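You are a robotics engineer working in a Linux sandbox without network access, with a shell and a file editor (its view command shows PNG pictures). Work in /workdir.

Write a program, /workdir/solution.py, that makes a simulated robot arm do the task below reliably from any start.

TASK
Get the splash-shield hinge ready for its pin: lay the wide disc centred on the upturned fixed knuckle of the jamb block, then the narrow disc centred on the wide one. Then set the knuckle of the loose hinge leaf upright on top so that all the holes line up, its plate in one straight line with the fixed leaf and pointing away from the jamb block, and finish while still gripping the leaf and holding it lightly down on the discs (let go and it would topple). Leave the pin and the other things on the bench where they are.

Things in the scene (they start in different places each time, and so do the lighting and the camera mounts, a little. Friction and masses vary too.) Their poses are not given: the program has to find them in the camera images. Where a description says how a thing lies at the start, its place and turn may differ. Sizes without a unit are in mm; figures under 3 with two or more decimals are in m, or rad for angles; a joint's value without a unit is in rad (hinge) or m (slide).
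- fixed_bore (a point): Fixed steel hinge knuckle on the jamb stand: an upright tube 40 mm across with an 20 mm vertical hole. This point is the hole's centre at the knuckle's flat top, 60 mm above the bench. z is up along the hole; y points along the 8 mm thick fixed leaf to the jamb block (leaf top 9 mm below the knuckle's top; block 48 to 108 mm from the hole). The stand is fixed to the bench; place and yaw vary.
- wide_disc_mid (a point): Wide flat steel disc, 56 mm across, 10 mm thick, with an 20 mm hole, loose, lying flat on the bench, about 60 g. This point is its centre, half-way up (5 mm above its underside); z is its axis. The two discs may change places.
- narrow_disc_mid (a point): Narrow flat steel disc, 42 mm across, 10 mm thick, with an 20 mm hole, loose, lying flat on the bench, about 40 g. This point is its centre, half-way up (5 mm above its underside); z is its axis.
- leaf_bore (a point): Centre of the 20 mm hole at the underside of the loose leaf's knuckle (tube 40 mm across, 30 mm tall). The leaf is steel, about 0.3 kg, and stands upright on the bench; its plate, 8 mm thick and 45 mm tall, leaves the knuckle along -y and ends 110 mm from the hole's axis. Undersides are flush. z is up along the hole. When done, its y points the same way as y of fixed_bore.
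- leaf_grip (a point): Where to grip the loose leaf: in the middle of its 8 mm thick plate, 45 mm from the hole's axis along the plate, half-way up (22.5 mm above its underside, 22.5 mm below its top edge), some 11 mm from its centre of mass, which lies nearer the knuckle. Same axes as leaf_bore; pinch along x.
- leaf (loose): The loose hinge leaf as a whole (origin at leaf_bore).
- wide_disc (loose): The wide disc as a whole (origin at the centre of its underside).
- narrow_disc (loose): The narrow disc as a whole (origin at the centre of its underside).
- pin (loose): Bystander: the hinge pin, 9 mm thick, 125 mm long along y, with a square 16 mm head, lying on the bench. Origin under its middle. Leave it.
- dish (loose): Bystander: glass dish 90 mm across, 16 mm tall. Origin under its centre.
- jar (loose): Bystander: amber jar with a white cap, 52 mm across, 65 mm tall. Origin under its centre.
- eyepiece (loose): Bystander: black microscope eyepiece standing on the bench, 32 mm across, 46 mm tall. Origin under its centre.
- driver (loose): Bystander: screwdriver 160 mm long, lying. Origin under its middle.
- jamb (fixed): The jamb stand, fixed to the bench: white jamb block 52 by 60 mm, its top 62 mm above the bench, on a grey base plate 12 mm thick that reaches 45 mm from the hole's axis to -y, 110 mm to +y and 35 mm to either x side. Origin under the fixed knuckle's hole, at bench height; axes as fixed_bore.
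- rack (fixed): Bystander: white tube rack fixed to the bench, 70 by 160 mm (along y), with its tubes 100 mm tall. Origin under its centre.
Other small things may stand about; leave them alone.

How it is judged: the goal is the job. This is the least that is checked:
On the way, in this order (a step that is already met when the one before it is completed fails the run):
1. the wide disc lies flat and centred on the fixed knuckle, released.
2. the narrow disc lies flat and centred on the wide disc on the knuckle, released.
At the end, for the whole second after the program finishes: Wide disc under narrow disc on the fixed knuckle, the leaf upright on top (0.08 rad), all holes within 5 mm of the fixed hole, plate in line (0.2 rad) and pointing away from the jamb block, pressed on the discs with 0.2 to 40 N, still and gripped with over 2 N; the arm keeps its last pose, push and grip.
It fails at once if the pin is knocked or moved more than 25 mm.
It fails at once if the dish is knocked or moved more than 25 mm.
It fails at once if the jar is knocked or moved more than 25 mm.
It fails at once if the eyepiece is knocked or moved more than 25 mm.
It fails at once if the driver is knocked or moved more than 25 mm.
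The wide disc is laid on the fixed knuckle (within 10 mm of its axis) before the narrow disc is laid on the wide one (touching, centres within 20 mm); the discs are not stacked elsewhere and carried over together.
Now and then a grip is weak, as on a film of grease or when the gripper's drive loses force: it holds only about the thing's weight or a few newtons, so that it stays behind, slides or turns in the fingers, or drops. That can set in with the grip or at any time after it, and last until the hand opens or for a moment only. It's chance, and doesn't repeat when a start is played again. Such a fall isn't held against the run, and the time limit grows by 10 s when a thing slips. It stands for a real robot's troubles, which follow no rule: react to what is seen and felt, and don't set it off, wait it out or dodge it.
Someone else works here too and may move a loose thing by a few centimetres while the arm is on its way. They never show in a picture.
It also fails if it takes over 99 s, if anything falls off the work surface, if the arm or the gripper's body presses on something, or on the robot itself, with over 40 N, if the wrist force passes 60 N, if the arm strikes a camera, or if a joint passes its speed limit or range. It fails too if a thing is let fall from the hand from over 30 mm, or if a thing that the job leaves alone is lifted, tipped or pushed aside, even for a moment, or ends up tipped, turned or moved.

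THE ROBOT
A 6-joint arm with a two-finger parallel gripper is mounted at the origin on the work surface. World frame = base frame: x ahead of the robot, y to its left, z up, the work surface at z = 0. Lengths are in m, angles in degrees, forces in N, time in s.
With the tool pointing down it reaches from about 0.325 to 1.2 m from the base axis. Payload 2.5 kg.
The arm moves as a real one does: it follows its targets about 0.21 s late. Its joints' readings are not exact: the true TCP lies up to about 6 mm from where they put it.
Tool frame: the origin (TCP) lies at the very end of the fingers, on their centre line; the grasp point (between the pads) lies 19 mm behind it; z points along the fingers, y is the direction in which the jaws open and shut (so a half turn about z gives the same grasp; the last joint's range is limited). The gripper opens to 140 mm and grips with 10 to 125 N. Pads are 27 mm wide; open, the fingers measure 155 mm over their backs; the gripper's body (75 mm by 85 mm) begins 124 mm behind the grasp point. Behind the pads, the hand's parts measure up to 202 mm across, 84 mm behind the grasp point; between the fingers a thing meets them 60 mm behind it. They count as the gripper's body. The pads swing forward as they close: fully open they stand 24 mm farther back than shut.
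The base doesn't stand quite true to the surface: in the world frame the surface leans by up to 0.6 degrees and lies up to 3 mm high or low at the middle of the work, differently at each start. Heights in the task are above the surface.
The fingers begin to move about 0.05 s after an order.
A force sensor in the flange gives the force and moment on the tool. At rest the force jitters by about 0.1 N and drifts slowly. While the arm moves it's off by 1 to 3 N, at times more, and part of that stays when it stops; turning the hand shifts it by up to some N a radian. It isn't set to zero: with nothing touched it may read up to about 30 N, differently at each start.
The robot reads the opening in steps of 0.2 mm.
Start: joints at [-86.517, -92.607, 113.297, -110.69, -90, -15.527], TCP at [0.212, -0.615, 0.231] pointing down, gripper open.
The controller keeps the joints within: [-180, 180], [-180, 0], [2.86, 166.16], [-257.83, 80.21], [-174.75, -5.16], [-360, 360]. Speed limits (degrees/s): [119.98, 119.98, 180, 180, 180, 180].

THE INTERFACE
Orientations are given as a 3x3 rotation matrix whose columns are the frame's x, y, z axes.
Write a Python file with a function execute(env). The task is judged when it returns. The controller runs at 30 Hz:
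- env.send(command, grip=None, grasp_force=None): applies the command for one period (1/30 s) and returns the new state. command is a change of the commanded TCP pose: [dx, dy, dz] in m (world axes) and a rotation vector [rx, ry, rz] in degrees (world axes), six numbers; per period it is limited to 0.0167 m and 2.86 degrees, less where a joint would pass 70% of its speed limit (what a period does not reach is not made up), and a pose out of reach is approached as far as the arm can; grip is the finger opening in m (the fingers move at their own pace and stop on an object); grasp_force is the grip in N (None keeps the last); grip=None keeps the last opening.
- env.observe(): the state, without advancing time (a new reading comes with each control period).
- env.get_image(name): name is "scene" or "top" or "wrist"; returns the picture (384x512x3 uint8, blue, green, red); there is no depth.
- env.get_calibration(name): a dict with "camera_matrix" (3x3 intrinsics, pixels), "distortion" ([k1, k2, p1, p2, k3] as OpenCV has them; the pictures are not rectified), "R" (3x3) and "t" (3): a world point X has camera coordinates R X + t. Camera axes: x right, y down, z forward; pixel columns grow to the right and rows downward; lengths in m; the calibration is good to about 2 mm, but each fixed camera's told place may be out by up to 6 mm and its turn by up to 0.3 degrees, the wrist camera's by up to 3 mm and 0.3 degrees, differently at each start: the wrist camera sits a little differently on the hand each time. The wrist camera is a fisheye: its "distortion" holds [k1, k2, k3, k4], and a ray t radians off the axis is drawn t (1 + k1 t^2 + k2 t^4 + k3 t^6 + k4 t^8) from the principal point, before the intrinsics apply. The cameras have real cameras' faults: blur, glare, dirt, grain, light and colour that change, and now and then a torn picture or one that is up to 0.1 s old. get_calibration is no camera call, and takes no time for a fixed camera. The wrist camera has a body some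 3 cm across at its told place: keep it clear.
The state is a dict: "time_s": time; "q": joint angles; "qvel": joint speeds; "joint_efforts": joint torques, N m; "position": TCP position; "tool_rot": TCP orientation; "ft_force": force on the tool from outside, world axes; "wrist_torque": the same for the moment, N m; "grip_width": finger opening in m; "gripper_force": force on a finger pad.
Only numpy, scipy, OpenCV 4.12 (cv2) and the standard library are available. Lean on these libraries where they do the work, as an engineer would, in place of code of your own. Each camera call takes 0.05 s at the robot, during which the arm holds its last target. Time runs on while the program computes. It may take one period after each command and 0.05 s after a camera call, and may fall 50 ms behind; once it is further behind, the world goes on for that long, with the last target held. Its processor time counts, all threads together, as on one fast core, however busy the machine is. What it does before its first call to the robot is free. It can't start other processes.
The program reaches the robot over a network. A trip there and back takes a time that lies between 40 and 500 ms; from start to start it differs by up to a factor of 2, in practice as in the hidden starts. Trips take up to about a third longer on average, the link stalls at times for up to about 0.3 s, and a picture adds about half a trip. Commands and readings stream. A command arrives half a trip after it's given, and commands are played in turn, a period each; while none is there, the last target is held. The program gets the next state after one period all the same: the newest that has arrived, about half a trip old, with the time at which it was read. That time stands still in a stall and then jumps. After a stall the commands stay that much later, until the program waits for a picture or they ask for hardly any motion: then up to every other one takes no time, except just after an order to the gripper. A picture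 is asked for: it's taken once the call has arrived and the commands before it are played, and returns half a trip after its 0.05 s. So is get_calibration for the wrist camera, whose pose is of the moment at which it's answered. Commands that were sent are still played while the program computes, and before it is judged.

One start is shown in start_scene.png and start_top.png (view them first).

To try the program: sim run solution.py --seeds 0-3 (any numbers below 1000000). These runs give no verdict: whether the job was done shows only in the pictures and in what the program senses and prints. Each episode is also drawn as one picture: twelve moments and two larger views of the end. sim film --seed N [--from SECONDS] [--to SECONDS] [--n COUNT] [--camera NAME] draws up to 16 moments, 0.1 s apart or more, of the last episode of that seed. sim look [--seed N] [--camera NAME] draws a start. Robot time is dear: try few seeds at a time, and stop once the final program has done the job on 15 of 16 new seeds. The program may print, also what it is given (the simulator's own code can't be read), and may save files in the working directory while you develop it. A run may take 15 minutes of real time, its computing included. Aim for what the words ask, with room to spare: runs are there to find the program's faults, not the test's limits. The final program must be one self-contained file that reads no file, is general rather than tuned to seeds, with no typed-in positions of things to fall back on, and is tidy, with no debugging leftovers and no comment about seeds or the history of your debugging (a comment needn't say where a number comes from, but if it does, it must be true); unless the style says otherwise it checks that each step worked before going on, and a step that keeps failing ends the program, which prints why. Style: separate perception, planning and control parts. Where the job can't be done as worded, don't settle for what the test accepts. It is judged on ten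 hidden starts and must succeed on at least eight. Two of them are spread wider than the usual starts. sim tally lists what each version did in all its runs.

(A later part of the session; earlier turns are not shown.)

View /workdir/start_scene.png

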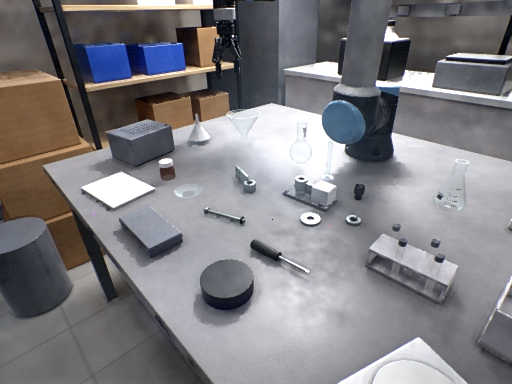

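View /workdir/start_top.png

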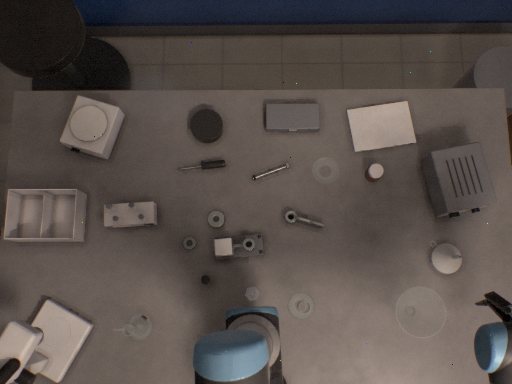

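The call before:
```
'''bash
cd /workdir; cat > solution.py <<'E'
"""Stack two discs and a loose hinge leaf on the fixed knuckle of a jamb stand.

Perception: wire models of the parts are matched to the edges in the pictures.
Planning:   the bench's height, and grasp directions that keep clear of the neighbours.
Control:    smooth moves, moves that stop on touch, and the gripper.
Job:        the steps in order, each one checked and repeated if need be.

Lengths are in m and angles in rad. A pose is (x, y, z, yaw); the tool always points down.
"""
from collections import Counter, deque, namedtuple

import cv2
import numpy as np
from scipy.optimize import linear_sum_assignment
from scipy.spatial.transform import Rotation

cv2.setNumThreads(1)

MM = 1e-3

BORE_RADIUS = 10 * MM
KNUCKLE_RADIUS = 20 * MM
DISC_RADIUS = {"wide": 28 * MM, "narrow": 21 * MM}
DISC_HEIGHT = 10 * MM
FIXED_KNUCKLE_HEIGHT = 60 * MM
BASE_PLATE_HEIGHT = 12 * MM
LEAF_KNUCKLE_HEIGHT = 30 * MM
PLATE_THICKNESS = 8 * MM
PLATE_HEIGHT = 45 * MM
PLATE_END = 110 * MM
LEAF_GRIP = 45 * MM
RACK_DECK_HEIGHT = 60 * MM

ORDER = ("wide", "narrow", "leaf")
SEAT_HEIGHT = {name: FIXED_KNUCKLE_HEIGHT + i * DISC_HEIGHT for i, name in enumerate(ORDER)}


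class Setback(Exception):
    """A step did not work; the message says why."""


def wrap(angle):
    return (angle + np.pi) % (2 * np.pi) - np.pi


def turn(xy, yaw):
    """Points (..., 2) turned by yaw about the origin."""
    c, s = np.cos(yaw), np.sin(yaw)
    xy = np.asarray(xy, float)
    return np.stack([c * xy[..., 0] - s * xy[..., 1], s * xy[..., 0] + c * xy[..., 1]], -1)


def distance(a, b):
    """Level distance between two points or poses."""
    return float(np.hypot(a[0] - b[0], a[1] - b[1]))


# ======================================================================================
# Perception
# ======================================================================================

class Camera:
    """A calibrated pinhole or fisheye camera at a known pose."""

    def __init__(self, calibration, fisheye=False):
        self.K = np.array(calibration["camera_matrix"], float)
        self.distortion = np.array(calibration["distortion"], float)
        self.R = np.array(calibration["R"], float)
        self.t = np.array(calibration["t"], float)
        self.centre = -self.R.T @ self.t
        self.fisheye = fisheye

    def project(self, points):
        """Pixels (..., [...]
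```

View /workdir/m.png

```text
0 1.07 2.93 {'wide': ([0.37, 0.4], 0.94), 'narrow': ([0.52, -0.05], 0.83), 'leaf': ([0.46, -0.08], 0.86), 'jamb': ([0.56, 0.16], 0.85), 'rack': ([0.53, 0.41], 0.91)}
1 0.73 1.77 {'wide': ([0.47, 0.29], 0.9), 'narrow': ([0.48, 0.05], 0.87), 'leaf': ([0.61, -0.29], 0.9), 'jamb': ([0.69, 0.17], 0.9), 'rack': ([0.52, 0.38], 0.9)}
2 0.66 1.39 {'wide': ([0.49, 0.24], 0.9), 'narrow': ([0.5, -0.02], 0.8), 'leaf': ([0.63, -0.25], 0.84), 'jamb': ([0.6, 0.13], 0.88), 'rack': ([0.53, 0.42], 0.94)}
3 0.63 1.37 {'wide': ([0.6, 0.12], 0.87), 'narrow': ([0.49, -0.11], 0.74), 'leaf': ([0.59, -0.29], 0.66), 'jamb': ([0.69, -0.04], 0.9), 'rack': ([0.59, 0.37], 0.92)}
4 0.68 1.51 {'wide': ([0.47, 0.2], 0.73), 'narrow': ([0.56, 0.04], 0.77), 'leaf': ([0.58, -0.3], 0.83), 'jamb': ([0.66, 0.14], 0.89), 'rack': ([0.62, 0.37], 0.97)}
5 0.49 1.48 {'wide': ([0.44, -0.12], 0.75), 'narrow': ([0.39, 0.37], 0.92), 'leaf': ([0.57, -0.11], 0.72), 'jamb': ([0.64, 0.06], 0.88), 'rack': ([0.58, 0.3], 0.87)}
6 0.64 1.64 {'wide': ([0.56, -0.1], 0.88), 'narrow': ([0.56, 0.15], 0.75), 'leaf': ([0.55, -0.2], 0.9), 'jamb': ([0.7, 0.1], 0.88), 'rack': ([0.59, 0.39], 0.96)}
7 0.63 1.42 {'wide': ([0.42, 0.28], 0.85), 'narrow': ([0.56, 0.01], 0.87), 'leaf': ([0.55, -0.18], 0.81), 'jamb': ([0.72, 0.06], 0.9), 'rack': ([0.64, 0.28], 0.89)}
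8 0.74 1.63 {'wide': ([0.42, -0.03], 0.93), 'narrow': ([0.5, 0.23], 0.86), 'leaf': ([0.47, -0.17], 0.85), 'jamb': ([0.64, 0.15], 0.92), 'rack': ([0.58, 0.37], 0.95)}
9 0.61 1.46 {'wide': ([0.55, 0.07], 0.83), 'narrow': ([0.48, 0.16], 0.87), 'leaf': ([0.49, -0.15], 0.87), 'jamb': ([0.67, 0.13], 0.87), 'rack': ([0.52, 0.42], 0.85)}
10 0.61 1.36 {'wide': ([0.54, 0.02], 0.81), 'narrow': ([0.49, 0.31], 0.6), 'leaf': ([0.53, -0.23], 0.85), 'jamb': ([0.68, 0.07], 0.88), 'rack': ([0.63, 0.32], 0.92)}
11 0.66 1.43 {'wide': ([0.53, 0.04], 0.82), 'narrow': ([0.47, 0.33], 0.74), 'leaf': ([0.57, -0.31], 0.87), 'jamb': ([0.47, 0.16], 0.91), 'rack': ([0.62, 0.26], 0.89)}
12 0.60 1.50 {'wide': ([0.49, 0.35], 0.92), 'narrow': ([0.51, -0.11], 0.9), 'leaf': ([0.62, -0.25], 0.92), 'jamb': ([0.52, 0.04], 0.93), 'rack': ([0.54, 0.44], 0.95)}
13 0.59 1.31 {'wide': ([0.42, 0.33], 0.95), 'narrow': ([0.55, -0.1], 0.82), 'leaf': ([0.42, -0.21], 0.88), 'jamb': ([0.57, 0.13], 0.89), 'rack': ([0.57, 0.36], 0.91)}
14 0.64 1.47 {'wide': ([0.5, -0.07], 0.9), 'narrow': ([0.54, 0.33], 0.86), 'leaf': ([0.67, -0.16], 0.92), 'jamb': ([0.66, 0.05], 0.91), 'rack': ([0.7, 0.29], 0.94)}
15 0.71 1.63 {'wide': ([0.55, -0.1], 0.93), 'narrow': ([0.53, 0.35], 0.95), 'leaf': ([0.49, -0.25], 0.94), 'jamb': ([0.66, 0.07], 0.93), 'rack': ([0.61, 0.29], 0.93)}
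16 0.70 1.60 {'wide': ([0.42, 0.19], 0.69), 'narrow': ([0.49, -0.08], 0.81), 'leaf': ([0.45, -0.25], 0.89), 'jamb': ([0.68, 0.09], 0.92), 'rack': ([0.59, 0.41], 0.92)}
17 0.75 1.56 {'wide': ([0.49, -0.06], 0.61), 'narrow': ([0.46, 0.23], 0.88), 'leaf': ([0.49, -0.27], 0.74), 'jamb': ([0.58, -0.08], 0.82), 'rack': ([0.61, 0.4], 0.89)}
18 0.61 1.37 {'wide': ([0.52, -0.11], 0.9), 'narrow': ([0.56, 0.19], 0.7), 'leaf': ([0.6, -0.24], 0.9), 'jamb': ([0.64, 0.13], 0.89), 'rack': ([0.55, 0.42], 0.95)}
19 0.66 1.53 {'wide': ([0.48, -0.02], 0.86), 'narrow': ([0.46, 0.2], 0.87), 'leaf': ([0.41, -0.16], 0.88), 'jamb': ([0.59, 0.05], 0.92), 'rack': ([0.64, 0.29], 0.95)}
20 0.64 1.34 {'wide': ([0.56, -0.12], 0.9), 'narrow': ([0.46, 0.3], 0.88), 'leaf': ([0.46, -0.33], 0.87), 'jamb': ([0.7, 0.02], 0.89), 'rack': ([0.61, 0.36], 0.96)}
21 0.51 1.31 {'wide': ([0.48, 0.03], 0.91), 'narrow': ([0.35, 0.18], 0.87), 'leaf': ([0.58, -0.23], 0.77), 'jamb': ([0.67, 0.01], 0.91), 'rack': ([0.44, 0.4], 0.9)}
22 0.47 1.12 {'wide': ([0.56, 0.03], 0.9), 'narrow': ([0.53, 0.22], 0.91), 'leaf': ([0.52, -0.22], 0.91), 'jamb': ([0.7, 0.14], 0.89), 'rack': ([0.61, 0.39], 0.91)}
23 0.67 1.55 {'wide': ([0.51, 0.35], 0.93), 'narrow': ([0.49, 0.01], 0.89), 'leaf': ([0.61, -0.25], 0.92), 'jamb': ([0.59, 0.07], 0.91), 'rack': ([0.64, 0.32], 0.93)}
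24 0.74 1.53 {'wide': ([0.57, 0.28], 0.96), 'narrow': ([0.54, 0.03], 0.91), 'leaf': ([0.5, -0.23], 0.9), 'jamb': ([0.65, 0.13], 0.9), 'rack': ([0.53, 0.43], 0.94)}
25 0.74 1.66 {'wide': ([0.55, 0.2], 0.91), 'narrow': ([0.48, -0.14], 0.86), 'leaf': ([0.67, -0.2], 0.92), 'jamb': ([0.7, 0.02], 0.88), 'rack': ([0.6, 0.32], 0.95)}
26 0.73 1.59 {'wide': ([0.5, -0.1], 0.87), 'narrow': ([0.38, 0.28], 0.83), 'leaf': ([0.45, -0.27], 0.85), 'jamb': ([0.66, 0.08], 0.91), 'rack': ([0.58, 0.37], 0.96)}
27 0.74 1.56 {'wide': ([0.41, 0.4], 0.93), 'narrow': ([0.6, 0.01], 0.93), 'leaf': ([0.64, -0.25], 0.92), 'jamb': ([0.74, 0.06], 0.93), 'rack': ([0.58, 0.32], 0.96)}
28 0.72 1.51 {'wide': ([0.58, 0.37], 0.91), 'narrow': ([0.46, -0.05], 0.91), 'leaf': ([0.46, -0.17], 0.89), 'jamb': ([0.6, 0.02], 0.92), 'rack': ([0.67, 0.25], 0.95)}
29 0.62 1.39 {'wide': ([0.44, 0.22], 0.91), 'narrow': ([0.55, -0.21], 0.79), 'leaf': ([0.64, -0.3], 0.82), 'jamb': ([0.52, 0.07], 0.91), 'rack': ([0.62, 0.28], 0.95)}
30 0.71 1.71 {'wide': ([0.54, -0.02], 0.92), 'narrow': ([0.45, 0.3], 0.93), 'leaf': ([0.51, -0.24], 0.91), 'jamb': ([0.49, 0.11], 0.93), 'rack': ([0.6, 0.36], 0.93)}
31 0.71 1.55 {'wide': ([0.59, 0.17], 0.86), 'narrow': ([0.42, -0.02], 0.85), 'leaf': ([0.55, -0.17], 0.86), 'jamb': ([0.62, -0.0], 0.89), 'rack': ([0.52, 0.41], 0.94)}
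32 0.69 1.62 {'wide': ([0.57, -0.04], 0.86), 'narrow': ([0.45, 0.28], 0.94), 'leaf': ([0.54, -0.33], 0.78), 'jamb': ([0.56, 0.21], 0.87), 'rack': ([0.52, 0.45], 0.93)}
33 0.72 1.58 {'wide': ([0.49, 0.3], 0.93), 'narrow': ([0.55, -0.01], 0.89), 'leaf': ([0.47, -0.34], 0.84), 'jamb': ([0.67, -0.02], 0.9), 'rack': ([0.64, 0.3], 0.95)}
34 0.72 1.59 {'wide': ([0.54, -0.05], 0.86), 'narrow': ([0.39, 0.31], 0.9), 'leaf': ([0.62, -0.19], 0.9), 'jamb': ([0.52, 0.08], 0.92), 'rack': ([0.59, 0.31], 0.93)}
35 0.67 1.41 {'wide': ([0.43, -0.18], 0.93), 'narrow': ([0.41, 0.42], 0.87), 'leaf': ([0.46, -0.34], 0.86), 'jamb': ([0.51, 0.15], 0.9), 'rack': ([0.56, 0.37], 0.96)}
36 0.67 1.47 {'wide': ([0.57, 0.28], 0.93), 'narrow': ([0.43, -0.01], 0.84), 'leaf': ([0.57, -0.16], 0.88), 'jamb': ([0.56, 0.11], 0.9), 'rack': ([0.58, 0.43], 0.96)}
37 0.66 1.49 {'wide': ([0.46, -0.07], 0.78), 'narrow': ([0.55, 0.24], 0.62), 'leaf': ([0.56, -0.19], 0.79), 'jamb': ([0.59, 0.01], 0.85), 'rack': ([0.66, 0.24], 0.93)}
38 0.57 1.30 {'wide': ([0.53, -0.2], 0.93), 'narrow': ([0.43, 0.33], 0.92), 'leaf': ([0.47, -0.3], 0.92), 'jamb': ([0.57, -0.06], 0.91), 'rack': ([0.61, 0.38], 0.9)}
39 0.57 1.36 {'wide': ([0.51, -0.05], 0.95), 'narrow': ([0.46, 0.4], 0.92), 'leaf': ([0.57, -0.16], 0.91), 'jamb': ([0.54, 0.14], 0.93), 'rack': ([0.54, 0.57], 0.39)}
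40 0.72 1.57 {'wide': ([0.46, 0.02], 0.85), 'narrow': ([0.42, 0.29], 0.92), 'leaf': ([0.36, -0.26], 0.91), 'jamb': ([0.68, 0.13], 0.88), 'rack': ([0.52, 0.26], 0.92)}
41 0.69 1.46 {'wide': ([0.56, -0.04], 0.92), 'narrow': ([0.38, 0.34], 0.9), 'leaf': ([0.45, -0.11], 0.87), 'jamb': ([0.7, 0.12], 0.9), 'rack': ([0.52, 0.32], 0.91)}
42 0.71 1.53 {'wide': ([0.51, 0.25], 0.92), 'narrow': ([0.47, -0.07], 0.76), 'leaf': ([0.65, -0.29], 0.83), 'jamb': ([0.68, 0.16], 0.9), 'rack': ([0.52, 0.42], 0.89)}
43 0.73 2.23 {'wide': ([0.56, 0.22], 0.72), 'narrow': ([0.44, -0.05], 0.77), 'leaf': ([0.46, -0.23], 0.9), 'jamb': ([0.54, -0.08], 0.8), 'rack': ([0.61, 0.36], 0.94)}
44 0.67 1.43 {'wide': ([0.4, 0.39], 0.94), 'narrow': ([0.48, -0.02], 0.91), 'leaf': ([0.62, -0.23], 0.89), 'jamb': ([0.58, 0.11], 0.91), 'rack': ([0.55, 0.34], 0.94)}
45 0.58 2.04 {'wide': ([0.49, -0.09], 0.86), 'narrow': ([0.48, 0.26], 0.79), 'leaf': ([0.56, -0.28], 0.82), 'jamb': ([0.71, -0.03], 0.85), 'rack': ([0.65, 0.29], 0.95)}
46 0.64 1.45 {'wide': ([0.49, 0.4], 0.59), 'narrow': ([0.48, -0.17], 0.69), 'leaf': ([0.54, -0.21], 0.81), 'jamb': ([0.66, 0.03], 0.85), 'rack': ([0.66, 0.29], 0.97)}
47 0.71 1.83 {'wide': ([0.37, 0.32], 0.92), 'narrow': ([0.58, -0.08], 0.88), 'leaf': ([0.47, -0.1], 0.92), 'jamb': ([0.7, 0.12], 0.9), 'rack': ([0.54, 0.27], 0.98)}
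```

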